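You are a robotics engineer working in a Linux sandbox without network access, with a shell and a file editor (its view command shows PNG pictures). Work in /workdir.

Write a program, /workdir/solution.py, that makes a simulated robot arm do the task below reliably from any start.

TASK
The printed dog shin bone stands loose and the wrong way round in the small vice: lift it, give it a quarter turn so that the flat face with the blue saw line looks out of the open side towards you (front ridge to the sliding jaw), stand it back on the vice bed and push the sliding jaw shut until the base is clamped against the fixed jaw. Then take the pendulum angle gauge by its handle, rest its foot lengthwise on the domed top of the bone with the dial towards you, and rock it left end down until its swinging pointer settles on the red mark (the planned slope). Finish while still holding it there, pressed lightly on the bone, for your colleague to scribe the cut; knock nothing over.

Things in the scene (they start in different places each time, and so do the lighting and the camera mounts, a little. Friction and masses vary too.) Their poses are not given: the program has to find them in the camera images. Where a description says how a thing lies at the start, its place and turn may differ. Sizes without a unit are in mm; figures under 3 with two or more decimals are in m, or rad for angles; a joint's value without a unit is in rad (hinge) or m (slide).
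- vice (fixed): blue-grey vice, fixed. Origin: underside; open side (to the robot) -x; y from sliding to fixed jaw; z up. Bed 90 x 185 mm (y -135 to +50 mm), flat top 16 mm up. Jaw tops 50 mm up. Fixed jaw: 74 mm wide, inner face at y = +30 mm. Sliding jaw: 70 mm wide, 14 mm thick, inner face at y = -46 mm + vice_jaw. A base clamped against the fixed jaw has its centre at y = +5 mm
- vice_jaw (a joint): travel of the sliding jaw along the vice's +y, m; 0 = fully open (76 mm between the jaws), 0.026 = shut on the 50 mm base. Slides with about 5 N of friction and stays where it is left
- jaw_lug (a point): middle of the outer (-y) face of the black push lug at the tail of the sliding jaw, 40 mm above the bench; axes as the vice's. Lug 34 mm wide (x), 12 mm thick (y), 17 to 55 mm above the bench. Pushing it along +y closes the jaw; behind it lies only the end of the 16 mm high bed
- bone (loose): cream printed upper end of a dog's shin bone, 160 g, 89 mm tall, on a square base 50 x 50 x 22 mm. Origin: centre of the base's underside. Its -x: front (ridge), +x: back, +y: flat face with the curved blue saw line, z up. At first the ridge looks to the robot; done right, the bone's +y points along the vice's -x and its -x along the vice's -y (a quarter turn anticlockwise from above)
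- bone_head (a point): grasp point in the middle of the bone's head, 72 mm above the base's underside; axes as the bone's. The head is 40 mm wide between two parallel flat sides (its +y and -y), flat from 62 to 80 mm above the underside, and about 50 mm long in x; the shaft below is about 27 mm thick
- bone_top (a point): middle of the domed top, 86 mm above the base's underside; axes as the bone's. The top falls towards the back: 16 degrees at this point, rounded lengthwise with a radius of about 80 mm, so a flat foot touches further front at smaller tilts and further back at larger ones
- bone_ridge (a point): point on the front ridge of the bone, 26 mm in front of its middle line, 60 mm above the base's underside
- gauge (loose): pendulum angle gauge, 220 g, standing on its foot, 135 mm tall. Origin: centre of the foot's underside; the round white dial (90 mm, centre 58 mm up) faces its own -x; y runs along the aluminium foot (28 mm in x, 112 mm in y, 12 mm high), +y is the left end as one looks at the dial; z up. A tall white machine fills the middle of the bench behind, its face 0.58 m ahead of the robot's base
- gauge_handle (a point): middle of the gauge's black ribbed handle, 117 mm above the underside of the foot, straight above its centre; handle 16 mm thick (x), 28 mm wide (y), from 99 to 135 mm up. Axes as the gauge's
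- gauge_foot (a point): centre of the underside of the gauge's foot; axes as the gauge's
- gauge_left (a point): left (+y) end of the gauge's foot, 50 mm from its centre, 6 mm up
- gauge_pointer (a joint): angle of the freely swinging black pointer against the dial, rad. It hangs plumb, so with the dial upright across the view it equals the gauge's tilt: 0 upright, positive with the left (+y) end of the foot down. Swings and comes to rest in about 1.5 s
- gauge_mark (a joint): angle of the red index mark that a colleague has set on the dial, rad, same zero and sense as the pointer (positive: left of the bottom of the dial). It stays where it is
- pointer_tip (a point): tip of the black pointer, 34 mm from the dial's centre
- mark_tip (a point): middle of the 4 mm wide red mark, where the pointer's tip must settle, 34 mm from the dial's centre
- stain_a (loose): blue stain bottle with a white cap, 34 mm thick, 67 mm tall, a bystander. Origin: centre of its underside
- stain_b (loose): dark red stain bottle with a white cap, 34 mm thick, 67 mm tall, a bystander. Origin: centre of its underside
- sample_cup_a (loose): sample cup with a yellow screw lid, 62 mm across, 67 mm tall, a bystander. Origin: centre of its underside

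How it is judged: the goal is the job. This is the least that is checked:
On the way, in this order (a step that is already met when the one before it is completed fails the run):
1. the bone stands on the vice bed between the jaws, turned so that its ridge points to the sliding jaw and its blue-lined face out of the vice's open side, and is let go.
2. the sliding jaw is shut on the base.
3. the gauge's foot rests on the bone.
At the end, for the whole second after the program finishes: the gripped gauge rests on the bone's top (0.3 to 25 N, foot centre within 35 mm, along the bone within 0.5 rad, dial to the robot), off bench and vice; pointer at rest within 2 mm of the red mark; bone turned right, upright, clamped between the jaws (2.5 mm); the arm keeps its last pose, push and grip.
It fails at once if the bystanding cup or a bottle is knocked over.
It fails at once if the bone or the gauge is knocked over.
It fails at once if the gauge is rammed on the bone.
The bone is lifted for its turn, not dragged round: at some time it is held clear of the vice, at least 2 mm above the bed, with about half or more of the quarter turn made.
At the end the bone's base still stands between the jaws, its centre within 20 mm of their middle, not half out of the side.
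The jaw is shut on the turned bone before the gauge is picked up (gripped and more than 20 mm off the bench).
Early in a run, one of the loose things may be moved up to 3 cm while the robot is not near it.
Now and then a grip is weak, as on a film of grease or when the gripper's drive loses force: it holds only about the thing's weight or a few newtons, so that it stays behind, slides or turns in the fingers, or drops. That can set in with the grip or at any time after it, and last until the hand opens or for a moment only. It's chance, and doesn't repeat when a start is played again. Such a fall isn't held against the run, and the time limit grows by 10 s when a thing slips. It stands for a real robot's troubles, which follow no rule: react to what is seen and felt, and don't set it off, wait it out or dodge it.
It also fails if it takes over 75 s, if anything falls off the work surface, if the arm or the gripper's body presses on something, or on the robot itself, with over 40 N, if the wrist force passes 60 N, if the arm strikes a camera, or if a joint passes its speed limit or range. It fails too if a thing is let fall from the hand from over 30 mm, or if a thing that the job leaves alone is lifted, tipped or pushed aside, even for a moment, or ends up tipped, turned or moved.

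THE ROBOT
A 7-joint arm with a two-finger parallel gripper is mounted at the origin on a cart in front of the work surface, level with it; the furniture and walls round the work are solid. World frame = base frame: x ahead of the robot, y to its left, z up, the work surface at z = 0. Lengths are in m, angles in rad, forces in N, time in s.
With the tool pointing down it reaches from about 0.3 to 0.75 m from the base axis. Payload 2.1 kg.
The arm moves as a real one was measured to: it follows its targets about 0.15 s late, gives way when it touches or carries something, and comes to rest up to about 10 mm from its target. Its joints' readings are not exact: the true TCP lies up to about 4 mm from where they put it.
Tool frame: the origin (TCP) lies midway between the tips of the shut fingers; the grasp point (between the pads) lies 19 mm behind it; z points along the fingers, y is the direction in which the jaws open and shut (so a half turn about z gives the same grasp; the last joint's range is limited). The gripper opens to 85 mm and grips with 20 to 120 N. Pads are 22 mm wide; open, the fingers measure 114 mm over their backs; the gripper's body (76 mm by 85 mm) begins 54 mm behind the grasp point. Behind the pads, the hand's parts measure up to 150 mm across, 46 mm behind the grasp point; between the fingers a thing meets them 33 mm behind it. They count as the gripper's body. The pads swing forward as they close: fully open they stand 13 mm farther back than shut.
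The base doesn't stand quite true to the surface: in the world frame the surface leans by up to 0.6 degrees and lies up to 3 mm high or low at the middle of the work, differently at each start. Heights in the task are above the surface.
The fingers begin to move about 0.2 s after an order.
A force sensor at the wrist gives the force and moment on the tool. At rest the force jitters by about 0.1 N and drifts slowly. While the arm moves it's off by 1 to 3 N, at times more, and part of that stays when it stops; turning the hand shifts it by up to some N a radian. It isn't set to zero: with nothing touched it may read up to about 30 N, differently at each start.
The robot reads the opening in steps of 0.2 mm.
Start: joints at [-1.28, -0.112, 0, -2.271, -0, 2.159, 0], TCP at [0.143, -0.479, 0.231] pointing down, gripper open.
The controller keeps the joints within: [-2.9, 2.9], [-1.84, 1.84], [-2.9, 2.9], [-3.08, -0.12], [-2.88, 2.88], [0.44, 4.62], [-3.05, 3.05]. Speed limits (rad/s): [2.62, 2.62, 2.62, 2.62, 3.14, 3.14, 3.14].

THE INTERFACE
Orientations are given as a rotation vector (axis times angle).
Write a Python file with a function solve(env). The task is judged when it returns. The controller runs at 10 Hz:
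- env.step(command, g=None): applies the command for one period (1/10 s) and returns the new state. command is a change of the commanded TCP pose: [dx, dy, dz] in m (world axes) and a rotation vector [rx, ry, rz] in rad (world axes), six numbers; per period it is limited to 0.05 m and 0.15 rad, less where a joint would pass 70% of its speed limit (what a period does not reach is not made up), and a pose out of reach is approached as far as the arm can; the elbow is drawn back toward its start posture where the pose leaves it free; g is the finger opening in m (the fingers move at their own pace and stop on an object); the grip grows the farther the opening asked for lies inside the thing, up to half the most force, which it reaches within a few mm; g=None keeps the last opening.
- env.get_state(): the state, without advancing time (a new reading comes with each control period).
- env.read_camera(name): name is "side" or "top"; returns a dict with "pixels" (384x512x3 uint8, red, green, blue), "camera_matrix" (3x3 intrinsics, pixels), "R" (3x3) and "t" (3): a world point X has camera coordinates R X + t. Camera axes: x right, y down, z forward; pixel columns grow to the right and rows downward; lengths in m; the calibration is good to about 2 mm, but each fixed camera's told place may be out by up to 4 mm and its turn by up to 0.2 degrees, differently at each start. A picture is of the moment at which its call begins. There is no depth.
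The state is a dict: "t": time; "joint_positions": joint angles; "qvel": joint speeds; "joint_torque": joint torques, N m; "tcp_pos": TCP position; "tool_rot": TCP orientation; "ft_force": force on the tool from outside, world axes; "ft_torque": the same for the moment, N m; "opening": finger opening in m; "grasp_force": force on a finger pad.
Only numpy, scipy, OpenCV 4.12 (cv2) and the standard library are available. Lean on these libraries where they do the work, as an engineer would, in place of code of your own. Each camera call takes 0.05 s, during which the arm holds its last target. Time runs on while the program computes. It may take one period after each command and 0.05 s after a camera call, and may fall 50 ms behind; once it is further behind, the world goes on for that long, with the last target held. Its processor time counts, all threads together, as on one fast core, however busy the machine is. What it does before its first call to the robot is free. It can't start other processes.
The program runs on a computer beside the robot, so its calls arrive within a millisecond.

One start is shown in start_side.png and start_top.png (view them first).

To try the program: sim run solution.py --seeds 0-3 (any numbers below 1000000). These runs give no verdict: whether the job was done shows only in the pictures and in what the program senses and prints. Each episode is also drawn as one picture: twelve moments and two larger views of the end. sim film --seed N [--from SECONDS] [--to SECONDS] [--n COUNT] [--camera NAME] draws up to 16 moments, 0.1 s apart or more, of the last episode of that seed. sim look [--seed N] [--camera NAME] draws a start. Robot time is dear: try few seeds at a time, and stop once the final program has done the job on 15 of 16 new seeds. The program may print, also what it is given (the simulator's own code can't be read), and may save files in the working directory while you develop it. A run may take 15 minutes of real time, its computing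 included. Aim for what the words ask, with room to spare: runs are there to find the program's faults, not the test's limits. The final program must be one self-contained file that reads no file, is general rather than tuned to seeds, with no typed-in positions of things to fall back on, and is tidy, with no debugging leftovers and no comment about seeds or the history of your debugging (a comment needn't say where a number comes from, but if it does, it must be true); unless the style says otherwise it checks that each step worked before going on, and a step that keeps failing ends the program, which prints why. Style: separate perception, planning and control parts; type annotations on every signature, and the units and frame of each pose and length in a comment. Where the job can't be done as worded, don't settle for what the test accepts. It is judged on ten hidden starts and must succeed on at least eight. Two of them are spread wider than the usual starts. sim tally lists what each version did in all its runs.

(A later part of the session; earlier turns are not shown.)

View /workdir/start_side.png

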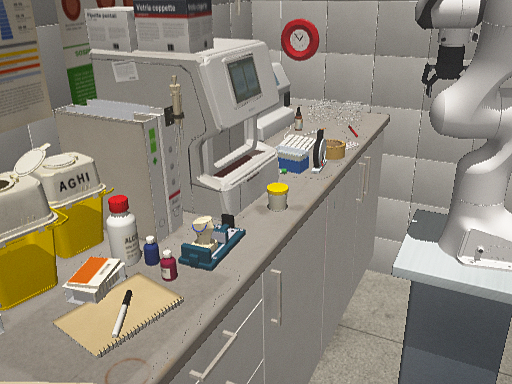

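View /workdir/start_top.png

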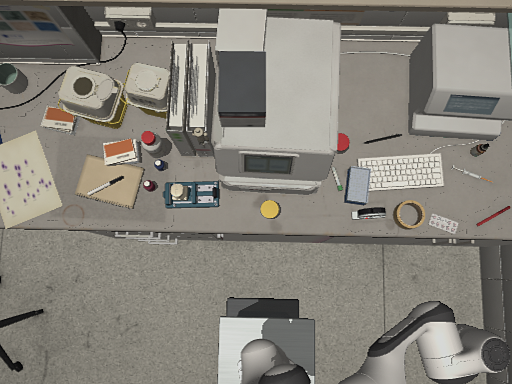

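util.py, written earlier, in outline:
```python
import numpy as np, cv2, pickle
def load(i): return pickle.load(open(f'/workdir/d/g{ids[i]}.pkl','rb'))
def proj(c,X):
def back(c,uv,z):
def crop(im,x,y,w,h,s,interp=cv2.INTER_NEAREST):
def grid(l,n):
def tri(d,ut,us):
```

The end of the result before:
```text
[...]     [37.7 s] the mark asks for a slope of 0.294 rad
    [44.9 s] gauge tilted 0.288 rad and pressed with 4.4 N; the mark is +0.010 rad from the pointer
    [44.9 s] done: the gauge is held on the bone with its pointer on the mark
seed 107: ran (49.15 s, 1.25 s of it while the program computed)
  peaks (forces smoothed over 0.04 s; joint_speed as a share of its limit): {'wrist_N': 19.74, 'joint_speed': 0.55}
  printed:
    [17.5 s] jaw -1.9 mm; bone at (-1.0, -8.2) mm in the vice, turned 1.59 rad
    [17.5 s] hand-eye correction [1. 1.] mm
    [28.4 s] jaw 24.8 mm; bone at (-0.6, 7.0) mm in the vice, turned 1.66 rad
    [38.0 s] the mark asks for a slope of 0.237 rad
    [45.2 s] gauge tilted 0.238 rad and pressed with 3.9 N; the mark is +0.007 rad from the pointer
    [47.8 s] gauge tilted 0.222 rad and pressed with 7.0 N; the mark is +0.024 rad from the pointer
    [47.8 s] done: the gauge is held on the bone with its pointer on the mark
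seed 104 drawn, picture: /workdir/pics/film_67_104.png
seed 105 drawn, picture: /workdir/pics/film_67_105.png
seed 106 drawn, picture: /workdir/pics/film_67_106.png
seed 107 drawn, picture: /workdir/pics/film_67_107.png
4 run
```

```bash
cd /workdir && cat > ends.py <<'E'
import sys,glob,cv2,numpy as np
from util import grid
L=[]
for s in sys.argv[1:]:
    f=max(glob.glob(f'pics/film_*_{s}.png'),key=lambda x:int(x.split('_')[1]));im=cv2.imread(f)
    first=cv2.resize(im[60:200,70:230],(480,420),interpolation=cv2.INTER_CUBIC)
    e=cv2.resize(im[675+150:675+360,600+160:600+400],(480,420),interpolation=cv2.INTER_CUBIC)
    cv2.putText(first,s,(5,25),0,.8,(0,255,255),2);L+=[first,e]
cv2.imwrite('z.png',grid(L,4))
E
python3 ends.py 104 105 106 107
```

View /workdir/z.png

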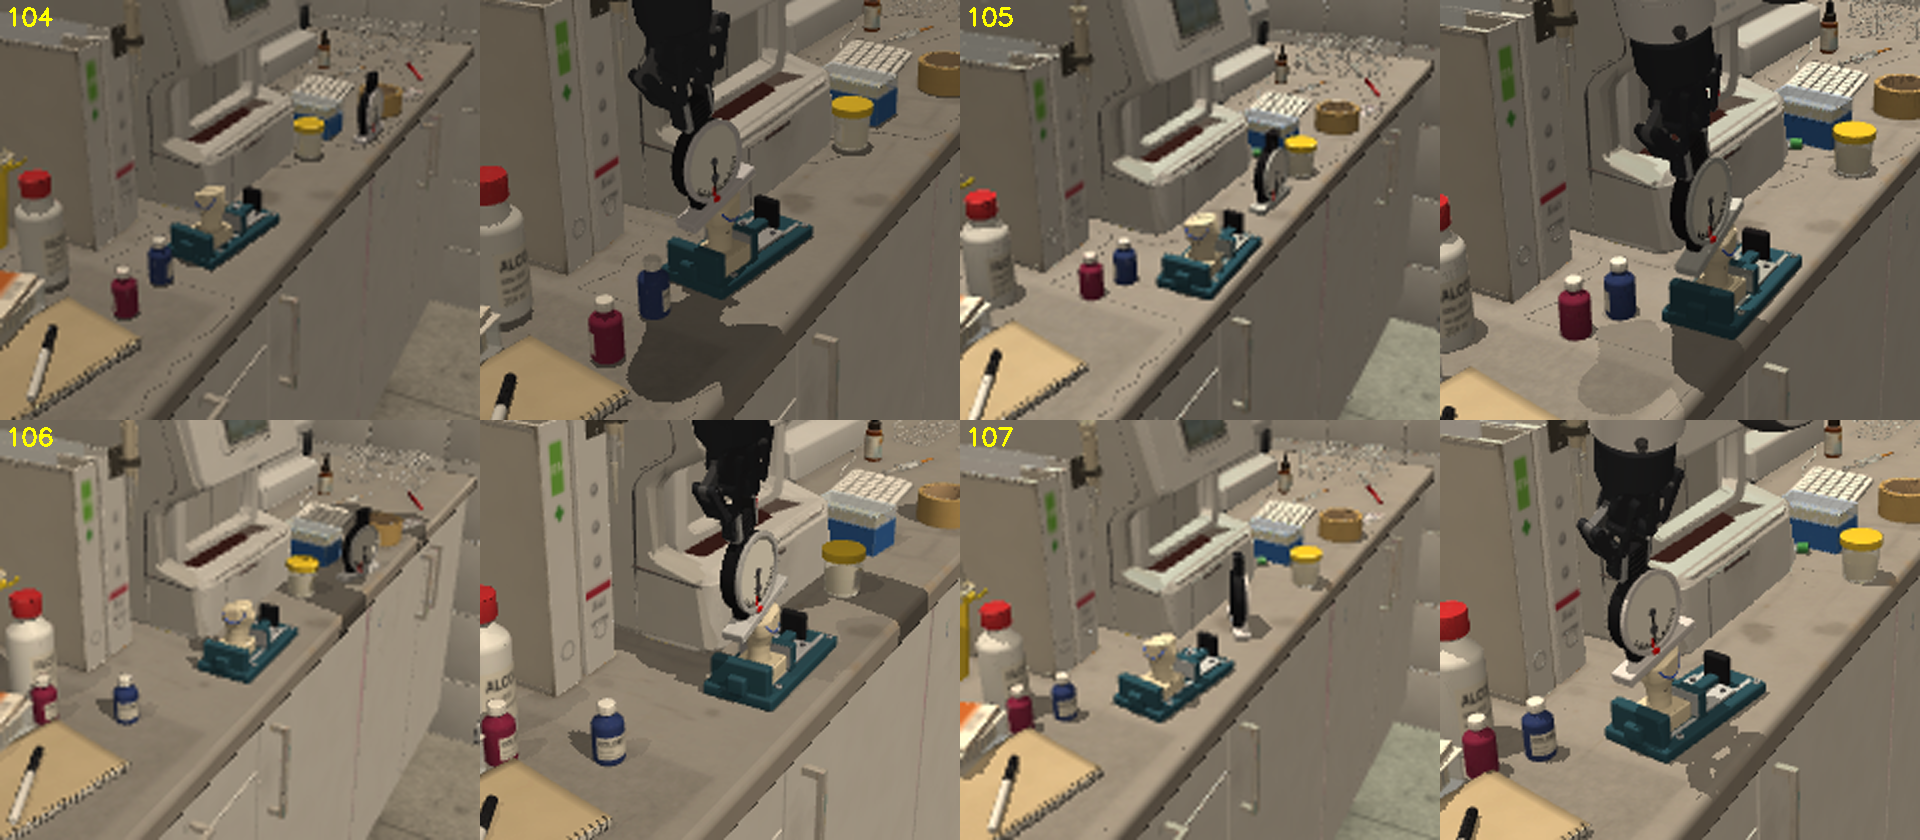

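```bash
cd /workdir && sim run solution.py --seeds 108-111 && python3 ends.py 108 109 110 111
```

View /workdir/z.png

```text
seed 108: ran (55.79 s, 1.69 s of it while the program computed)
  peaks (forces smoothed over 0.04 s; joint_speed as a share of its limit): {'wrist_N': 17.37, 'joint_speed': 0.66}
  printed:
    [ 8.4 s] no hold on the bone: the grip is down to 9 N, so it was put back
    [11.2 s] jaw -0.1 mm; bone at (-6.3, -1.9) mm in the vice, turned 0.10 rad
    [26.3 s] jaw -0.3 mm; bone at (-9.5, -10.9) mm in the vice, turned 1.53 rad
    [26.3 s] hand-eye correction [4.8 6.2] mm
    [37.3 s] jaw 24.7 mm; bone at (-10.5, 6.6) mm in the vice, turned 1.67 rad
    [47.3 s] the mark asks for a slope of 0.310 rad
    [54.4 s] gauge tilted 0.310 rad and pressed with 3.8 N; the mark is +0.002 rad from the pointer
    [54.4 s] done: the gauge is held on the bone with its pointer on the mark
seed 109: ran (47.48 s, 1.13 s of it while the program computed)
  peaks (forces smoothed over 0.04 s; joint_speed as a share of its limit): {'wrist_N': 18.53, 'joint_speed': 0.4}
  printed:
    [16.3 s] jaw 0.2 mm; bone at (-4.4, -6.3) mm in the vice, turned 1.55 rad
    [16.3 s] hand-eye correction [3.5 2.4] mm
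    [27.0 s] jaw 25.1 mm; bone at (-5.3, 7.8) mm in the vice, turned 1.61 rad
    [38.1 s] the mark asks for a slope of 0.209 rad
    [46.1 s] gauge tilted 0.208 rad and pressed with 4.6 N; the mark is +0.012 rad from the pointer
    [46.1 s] done: the gauge is held on the bone with its pointer on the mark
seed 110: ran (47.33 s, 1.28 s of it while the program computed)
  peaks (forces smoothed over 0.04 s; joint_speed as a share of its limit): {'wrist_N': 17.71, 'joint_speed': 0.43}
  printed:
    [16.6 s] jaw -0.5 mm; bone at (-3.6, -6.6) mm in the vice, turned 1.61 rad
    [16.6 s] hand-eye correction [3.5 1.7] mm
    [27.5 s] jaw 26.2 mm; bone at (-4.4, 6.5) mm in the vice, turned 1.70 rad
    [38.4 s] the mark asks for a slope of 0.319 rad
    [46.0 s] gauge tilted 0.313 rad and pressed with 4.1 N; the mark is -0.001 rad from the pointer
    [46.0 s] done: the gauge is held on the bone with its pointer on the mark
seed 111: ran (47.69 s, 1.04 s of it while the program computed)
  peaks (forces smoothed over 0.04 s; joint_speed as a share of its limit): {'wrist_N': 19.11, 'joint_speed': 0.57}
  printed:
    [17.3 s] jaw -1.8 mm; bone at (1.6, -12.6) mm in the vice, turned 1.58 rad
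    [17.3 s] hand-eye correction [0.3 2.4] mm
    [28.3 s] jaw 24.1 mm; bone at (1.6, 4.4) mm in the vice, turned 1.62 rad
    [39.3 s] the mark asks for a slope of 0.194 rad
    [46.3 s] gauge tilted 0.190 rad and pressed with 4.3 N; the mark is -0.008 rad from the pointer
    [46.3 s] done: the gauge is held on the bone with its pointer on the mark
seed 108 drawn, picture: /workdir/pics/film_71_108.png
seed 109 drawn, picture: /workdir/pics/film_71_109.png
seed 110 drawn, picture: /workdir/pics/film_71_110.png
seed 111 drawn, picture: /workdir/pics/film_71_111.png
4 run
```

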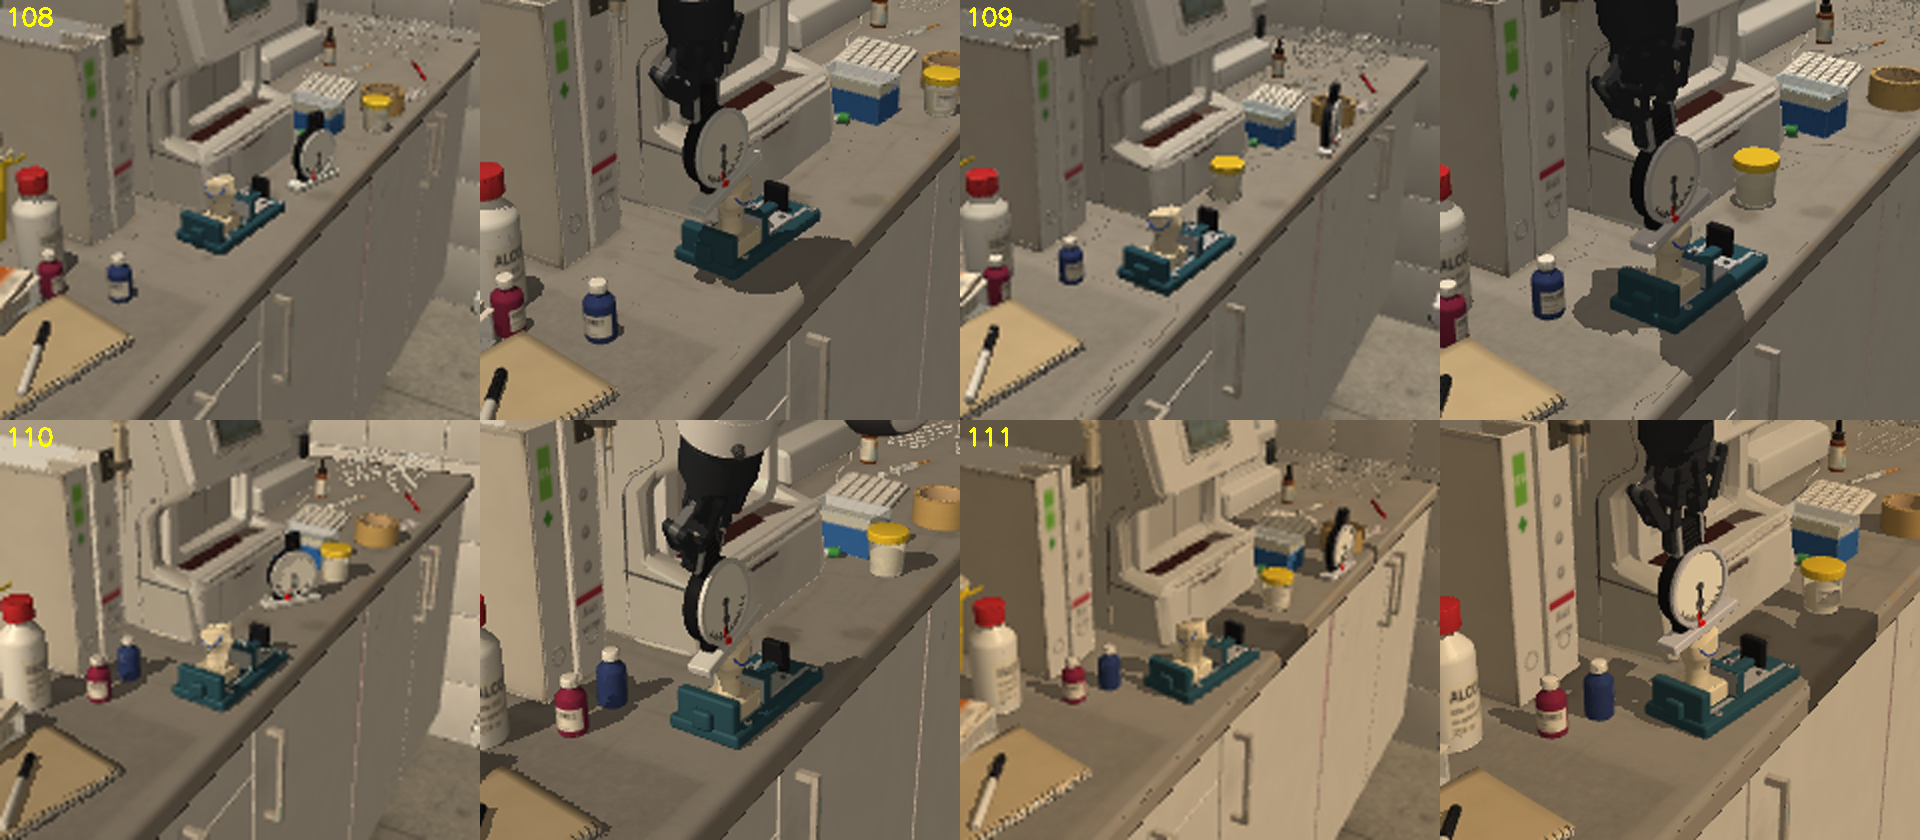

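```bash
cd /workdir && sim run solution.py --seeds 112-115 && python3 ends.py 112 113 114 115
```

View /workdir/z.png

```text
seed 112: ran (47.13 s, 0.97 s of it while the program computed)
  peaks (forces smoothed over 0.04 s; joint_speed as a share of its limit): {'wrist_N': 18.82, 'joint_speed': 0.43}
  printed:
    [17.4 s] jaw 5.5 mm; bone at (-4.9, 2.0) mm in the vice, turned 1.61 rad
    [17.4 s] hand-eye correction [ 3.7 -1.2] mm
    [28.4 s] jaw 24.2 mm; bone at (-5.3, 6.6) mm in the vice, turned 1.61 rad
    [38.8 s] the mark asks for a slope of 0.326 rad
    [45.8 s] gauge tilted 0.324 rad and pressed with 5.1 N; the mark is +0.007 rad from the pointer
    [45.8 s] done: the gauge is held on the bone with its pointer on the mark
seed 113: ran (48.4 s, 1.05 s of it while the program computed)
  peaks (forces smoothed over 0.04 s; joint_speed as a share of its limit): {'wrist_N': 20.14, 'joint_speed': 0.68}
  printed:
    [17.2 s] jaw 2.2 mm; bone at (2.6, -10.9) mm in the vice, turned 1.58 rad
    [17.2 s] hand-eye correction [-1.1  1.7] mm
    [29.1 s] jaw 24.6 mm; bone at (2.1, 5.3) mm in the vice, turned 1.64 rad
    [40.1 s] the mark asks for a slope of 0.198 rad
    [47.0 s] gauge tilted 0.194 rad and pressed with 4.3 N; the mark is -0.000 rad from the pointer
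    [47.0 s] done: the gauge is held on the bone with its pointer on the mark
seed 114: ran (45.88 s, 1.02 s of it while the program computed)
  peaks (forces smoothed over 0.04 s; joint_speed as a share of its limit): {'wrist_N': 17.89, 'joint_speed': 0.47}
  printed:
    [16.9 s] jaw 6.5 mm; bone at (-5.1, 3.9) mm in the vice, turned 1.67 rad
    [16.9 s] hand-eye correction [ 4.3 -1. ] mm
    [27.8 s] jaw 24.0 mm; bone at (-4.9, 7.2) mm in the vice, turned 1.63 rad
    [37.2 s] the mark asks for a slope of 0.253 rad
    [44.5 s] gauge tilted 0.246 rad and pressed with 4.4 N; the mark is +0.009 rad from the pointer
    [44.5 s] done: the gauge is held on the bone with its pointer on the mark
seed 115: ran (46.23 s, 1.08 s of it while the program computed)
  peaks (forces smoothed over 0.04 s; joint_speed as a share of its limit): {'wrist_N': 16.49, 'joint_speed': 0.67}
  printed:
    [17.0 s] jaw -2.9 mm; bone at (-7.0, -9.8) mm in the vice, turned 1.54 rad
    [17.0 s] hand-eye correction [6.3 5.3] mm
    [28.1 s] jaw 24.3 mm; bone at (-7.4, 6.2) mm in the vice, turned 1.65 rad
    [38.1 s] the mark asks for a slope of 0.178 rad
    [44.9 s] gauge tilted 0.173 rad and pressed with 4.7 N; the mark is -0.010 rad from the pointer
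    [44.9 s] done: the gauge is held on the bone with its pointer on the mark
seed 112 drawn, picture: /workdir/pics/film_75_112.png
seed 113 drawn, picture: /workdir/pics/film_75_113.png
seed 114 drawn, picture: /workdir/pics/film_75_114.png
seed 115 drawn, picture: /workdir/pics/film_75_115.png
4 run
```

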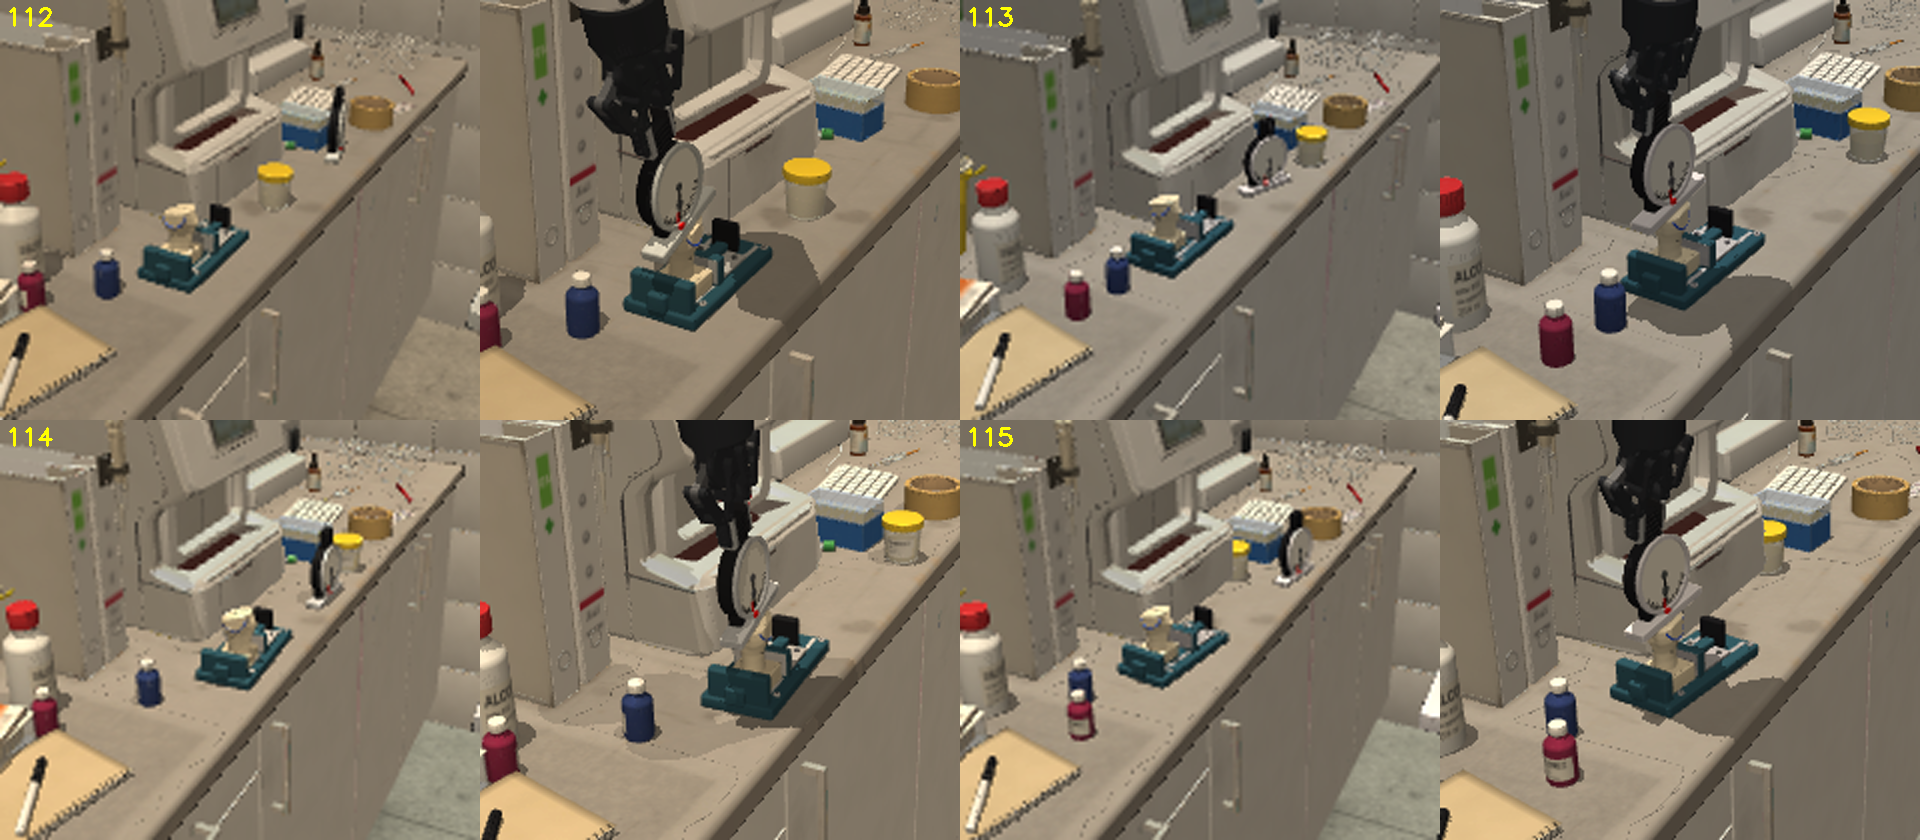

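```bash
cd /workdir && sim run solution.py --seeds 116-119 && python3 ends.py 116 117 118 119
```

View /workdir/z.png

```text
seed 116: ran (46.58 s, 1.32 s of it while the program computed)
  peaks (forces smoothed over 0.04 s; joint_speed as a share of its limit): {'wrist_N': 18.55, 'joint_speed': 0.41}
  printed:
    [16.5 s] jaw -2.2 mm; bone at (-2.6, -5.7) mm in the vice, turned 1.54 rad
    [16.5 s] hand-eye correction [2.  0.1] mm
    [27.3 s] jaw 24.7 mm; bone at (-3.4, 5.4) mm in the vice, turned 1.68 rad
    [37.5 s] the mark asks for a slope of 0.151 rad
    [45.2 s] gauge tilted 0.148 rad and pressed with 4.4 N; the mark is +0.008 rad from the pointer
    [45.2 s] done: the gauge is held on the bone with its pointer on the mark
seed 117: ran (55.04 s, 1.54 s of it while the program computed)
  peaks (forces smoothed over 0.04 s; joint_speed as a share of its limit): {'wrist_N': 18.15, 'joint_speed': 0.4}
  printed:
    [ 8.1 s] no hold on the bone: the grip is down to 44 N, so it was put back
    [10.8 s] jaw 5.1 mm; bone at (-4.4, 2.0) mm in the vice, turned -0.01 rad
    [25.3 s] jaw 5.2 mm; bone at (-6.5, 4.0) mm in the vice, turned 1.60 rad
    [25.3 s] hand-eye correction [ 4.4 -2.7] mm
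    [35.9 s] jaw 25.4 mm; bone at (-6.4, 4.0) mm in the vice, turned 1.62 rad
    [45.7 s] the mark asks for a slope of 0.254 rad
    [53.7 s] gauge tilted 0.251 rad and pressed with 4.1 N; the mark is -0.031 rad from the pointer
    [53.7 s] done: the gauge is held on the bone with its pointer on the mark
seed 118: ran (66.15 s, 1.8 s of it while the program computed)
  peaks (forces smoothed over 0.04 s; joint_speed as a share of its limit): {'wrist_N': 17.33, 'joint_speed': 0.4}
  printed:
    [15.6 s] jaw 9.4 mm; bone at (-5.5, 1.8) mm in the vice, turned 1.60 rad
    [15.6 s] hand-eye correction [ 4.3 -0.2] mm
    [26.0 s] jaw 25.9 mm; bone at (-5.8, 6.3) mm in the vice, turned 1.61 rad
    [33.0 s] no hold on the gauge: the grip is down to 23 N, so it was put down
    [36.6 s] jaw 25.8 mm; bone at (-5.9, 6.4) mm in the vice, turned 1.61 rad
    [43.2 s] no hold on the gauge: the grip is down to 18 N, so it was put down
    [46.8 s] jaw 25.8 mm; bone at (-5.8, 6.4) mm in the vice, turned 1.61 rad
    [57.0 s] the mark asks for a slope of 0.280 rad
    [64.8 s] gauge tilted 0.280 rad and pressed with 4.6 N; the mark is -0.033 rad from the pointer
    [64.8 s] done: the gauge is held on the bone with its pointer on the mark
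seed 119: ran (45.41 s, 1.26 s of it while the program computed)
  peaks (forces smoothed over 0.04 s; joint_speed as a share of its limit): {'wrist_N': 16.51, 'joint_speed': 0.41}
  printed:
    [15.9 s] jaw -0.7 mm; bone at (-2.7, -2.3) mm in the vice, turned 1.59 rad
    [15.9 s] hand-eye correction [ 2.8 -2. ] mm
    [26.5 s] jaw 25.1 mm; bone at (-2.9, 5.6) mm in the vice, turned 1.64 rad
    [36.7 s] the mark asks for a slope of 0.161 rad
    [44.1 s] gauge tilted 0.157 rad and pressed with 5.0 N; the mark is +0.006 rad from the pointer
    [44.1 s] done: the gauge is held on the bone with its pointer on the mark
seed 116 drawn, picture: /workdir/pics/film_79_116.png
seed 117 drawn, picture: /workdir/pics/film_79_117.png
seed 118 drawn, picture: /workdir/pics/film_79_118.png
seed 119 drawn, picture: /workdir/pics/film_79_119.png
4 run
```

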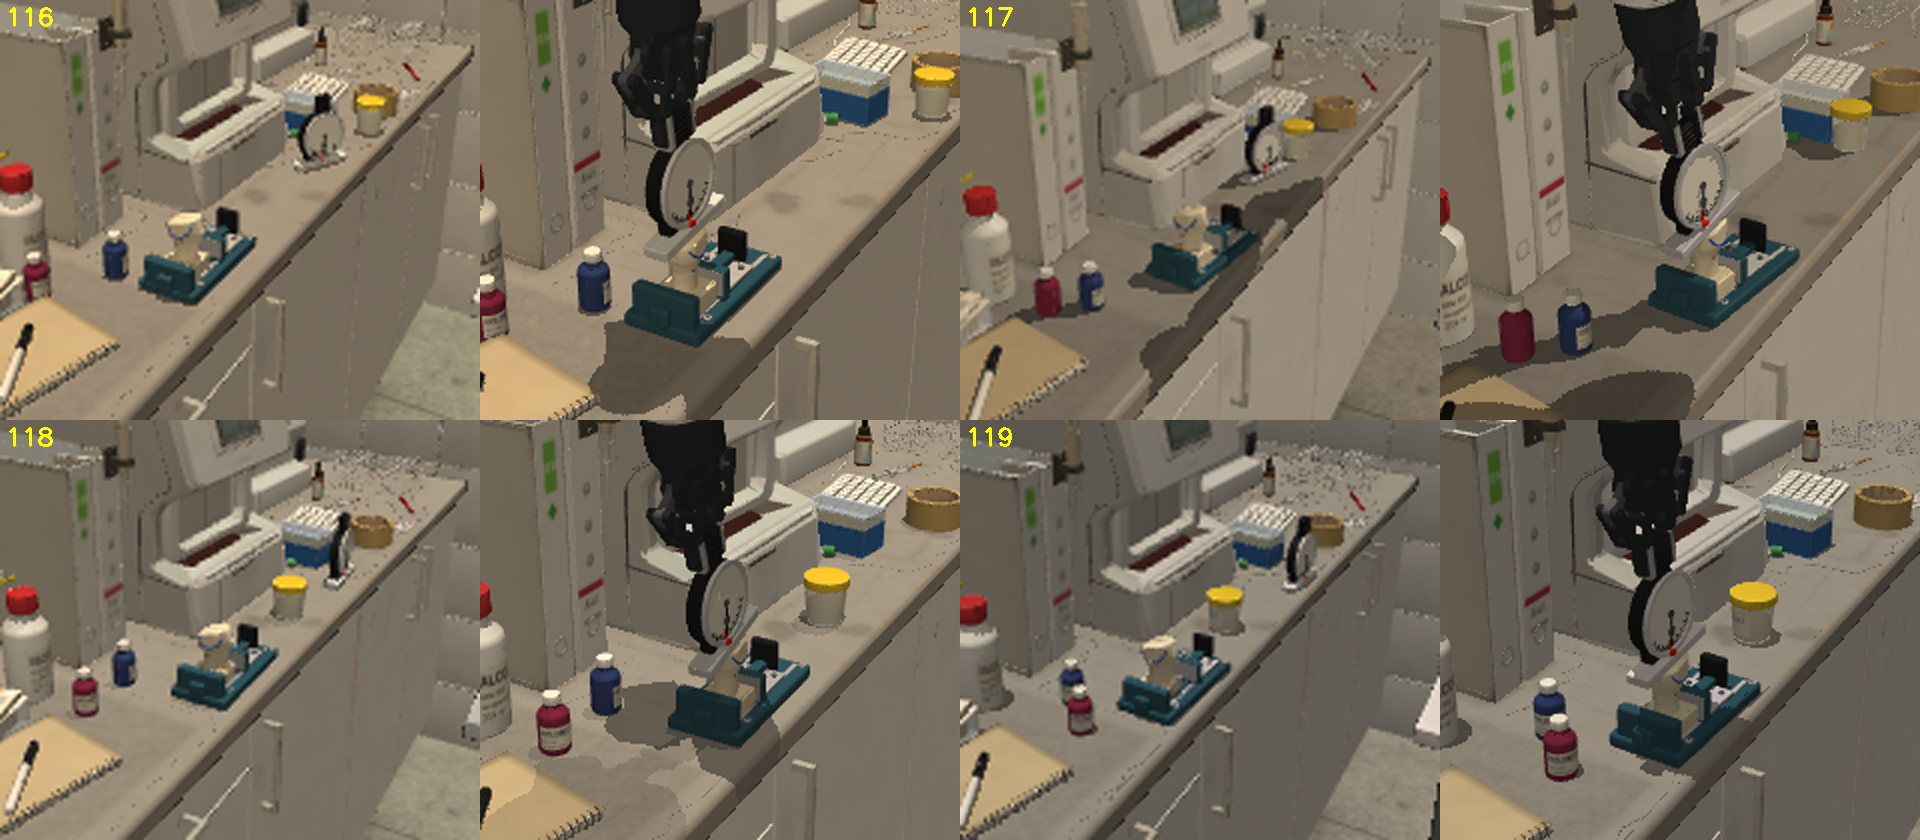

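```bash
cd /workdir && sim tally; grep -nE "seed|debug|TODO|open\(|pickle|print\(" solution.py; awk 'length>120' solution.py | wc -l; wc -l solution.py; sed -n '/^# JOB/,$p' solution.py | sed -n 1,80p
```

```text
version 1, grab.py: 40 runs, on seeds 0-39; peak wrist force 0 N, highest fall 0 mm
version 2, ex1.py: 1 runs, on seeds 3; peak wrist force 8 N, highest fall 0 mm
version 3, ex2.py: 1 runs, on seeds 13; peak wrist force 18 N, highest fall 0 mm
version 4, dev.py: 1 runs, on seeds 3; peak wrist force 18 N, highest fall 0 mm
version 5, dev.py: 4 runs, on seeds 2,9,32,38; peak wrist force 33 N, highest fall 0 mm
version 6, cal.py: 2 runs, on seeds 12,20; peak wrist force 8 N, highest fall 0 mm
version 7, dev.py: 4 runs, on seeds 6,9,21,23; peak wrist force 19 N, highest fall 1 mm
version 8, f1.py: 2 runs, on seeds 14,17; peak wrist force 18 N, highest fall 6 mm
version 9, f2.py: 2 runs, on seeds 10,18; peak wrist force 18 N, highest fall 806 mm
version 10, solution.py: 4 runs, on seeds 100-103; peak wrist force 19 N, highest fall 0 mm
version 11, dev.py: 2 runs, on seeds 102-103; peak wrist force 18 N, highest fall 0 mm
version 12, solution.py as it stands: 16 runs, on seeds 104-119; peak wrist force 20 N, highest fall 0 mm
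1009:        print(f"[{self.arm.state['t']:4.1f} s] {text}")
1261:        print(f"stopped: {failure}")
0
1261 solution.py
# JOB
# ======================================================================================================

TRIES = 4
LOAD = 6.0               # N, with which the gauge is pressed on the bone
AIM_SHORT = 0.015        # rad: from afar the mark reads a little high, and the wrist creeps on after rocking
JAW_DOUBT = 0.007        # m: the lug's shadow can make the jaw look several mm more open than it is


class Job:
    """The steps of the task. Each is checked by sight or touch, and tried again if it did not work."""

    def __init__(self, env: Any) -> None:
        self.env = env
        self.arm = Arm(env)
        self.camera_shifts = {"side": np.zeros(3), "top": np.zeros(3)}      # m, world
        side = self.view("side")
        self.side_eye = side.eye             # m, world
        self.setup, self.camera_shifts = find_vice(side, self.view("top"))
        self.cup: Array | None = None        # m, world
        self.gauge: Pose | None = None       # in world, while it stands on the bench

    def say(self, text: str) -> None:
        """Print a line of progress."""
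        print(f"[{self.arm.state['t']:4.1f} s] {text}")

    def view(self, name: str) -> View:
        """A fresh picture from a camera."""
        shot = self.env.read_camera(name)
        world = np.vstack([np.c_[shot["R"], shot["t"]], (0, 0, 0, 1)])
        view = View(np.asarray(shot["pixels"]), np.asarray(shot["camera_matrix"]), world, name == "top")
        return view.moved(self.camera_shifts[name])

    def survey(self, expected: Setup, any_turn: bool = False) -> None:
        """Draw the hand back out of the cameras' way and locate jaw, bone, gauge and cup afresh."""
        away = shifted(self.arm.target, (-0.07, 0, 0.05))
        self.arm.move([away, upright(*LOOKOUT, yaw_of(away)) @ POINT_DOWN])
        side, top = self.view("side"), self.view("top")
        self.setup = find_bone([side, top], expected, any_turn)
        if min(stray_cream(side, self.setup), stray_cream(top, self.setup)) > 0.05:
            raise Failure("the bone is not standing on the vice bed")
        self.gauge, self.cup = find_gauge(side, top), find_cup(top)
        x, y = self.setup.bone[:2, 3] / MM
        self.say(f"jaw {self.setup.jaw / MM:.1f} mm; bone at ({x:.1f}, {y:.1f}) mm in the vice, "
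                 f"turned {yaw_of(self.setup.bone):.2f} rad")

    def recalibrate(self, error: Array) -> None:
        """Shift all that the cameras report by a vector (m, world)."""
        self.say(f"hand-eye correction {(error[:2] / MM).round(1)} mm")
        self.camera_shifts = {name: shift + error for name, shift in self.camera_shifts.items()}
        self.setup = replace(self.setup, vice=shifted(self.setup.vice, error))
        self.cup = None if self.cup is None else self.cup + error
        self.gauge = None if self.gauge is None else shifted(self.gauge, error)

    def put_down(self, hand: Pose) -> None:
        """Lower the held thing, which may have slid in the fingers, by touch towards a tool pose (in world)."""
        arm = self.arm
        height = min(arm.tcp[2, 3] - hand[2, 3], 0.025)      # m
        if np.linalg.norm(arm.tcp[:2, 3] - hand[:2, 3]) > 0.015:
            arm.move([shifted(hand, (arm.tcp[2, 3] - hand[2, 3]) * UP), shifted(hand, height * UP)], 0.25)
        else:
            arm.move([shifted(hand, height * UP)], 0.2)
        arm.feel(-UP, height + 0.002, 0.04, 4.0)
        arm.relax()

    def bone_is_turned(self) -> bool:
        """Whether the bone was last seen turned and well between the jaws."""
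        return abs(yaw_of(self.setup.bone) - QUARTER) < 0.3 and abs(self.setup.bone[0, 3]) < 0.015

    def turn_bone(self) -> None:
        """Give the bone its quarter turn."""
        for _ in range(TRIES):
            meant = None
            try:
                meant = self.lift_and_turn()
            except NoHold as slip:
                self.say(f"no hold on the bone: {slip}")
            picked = self.setup.vice @ self.setup.bone
            self.arm.release(BONE_OPENING)
            self.arm.move([backed_off(self.arm.target, 0.055)], STEADY)
```

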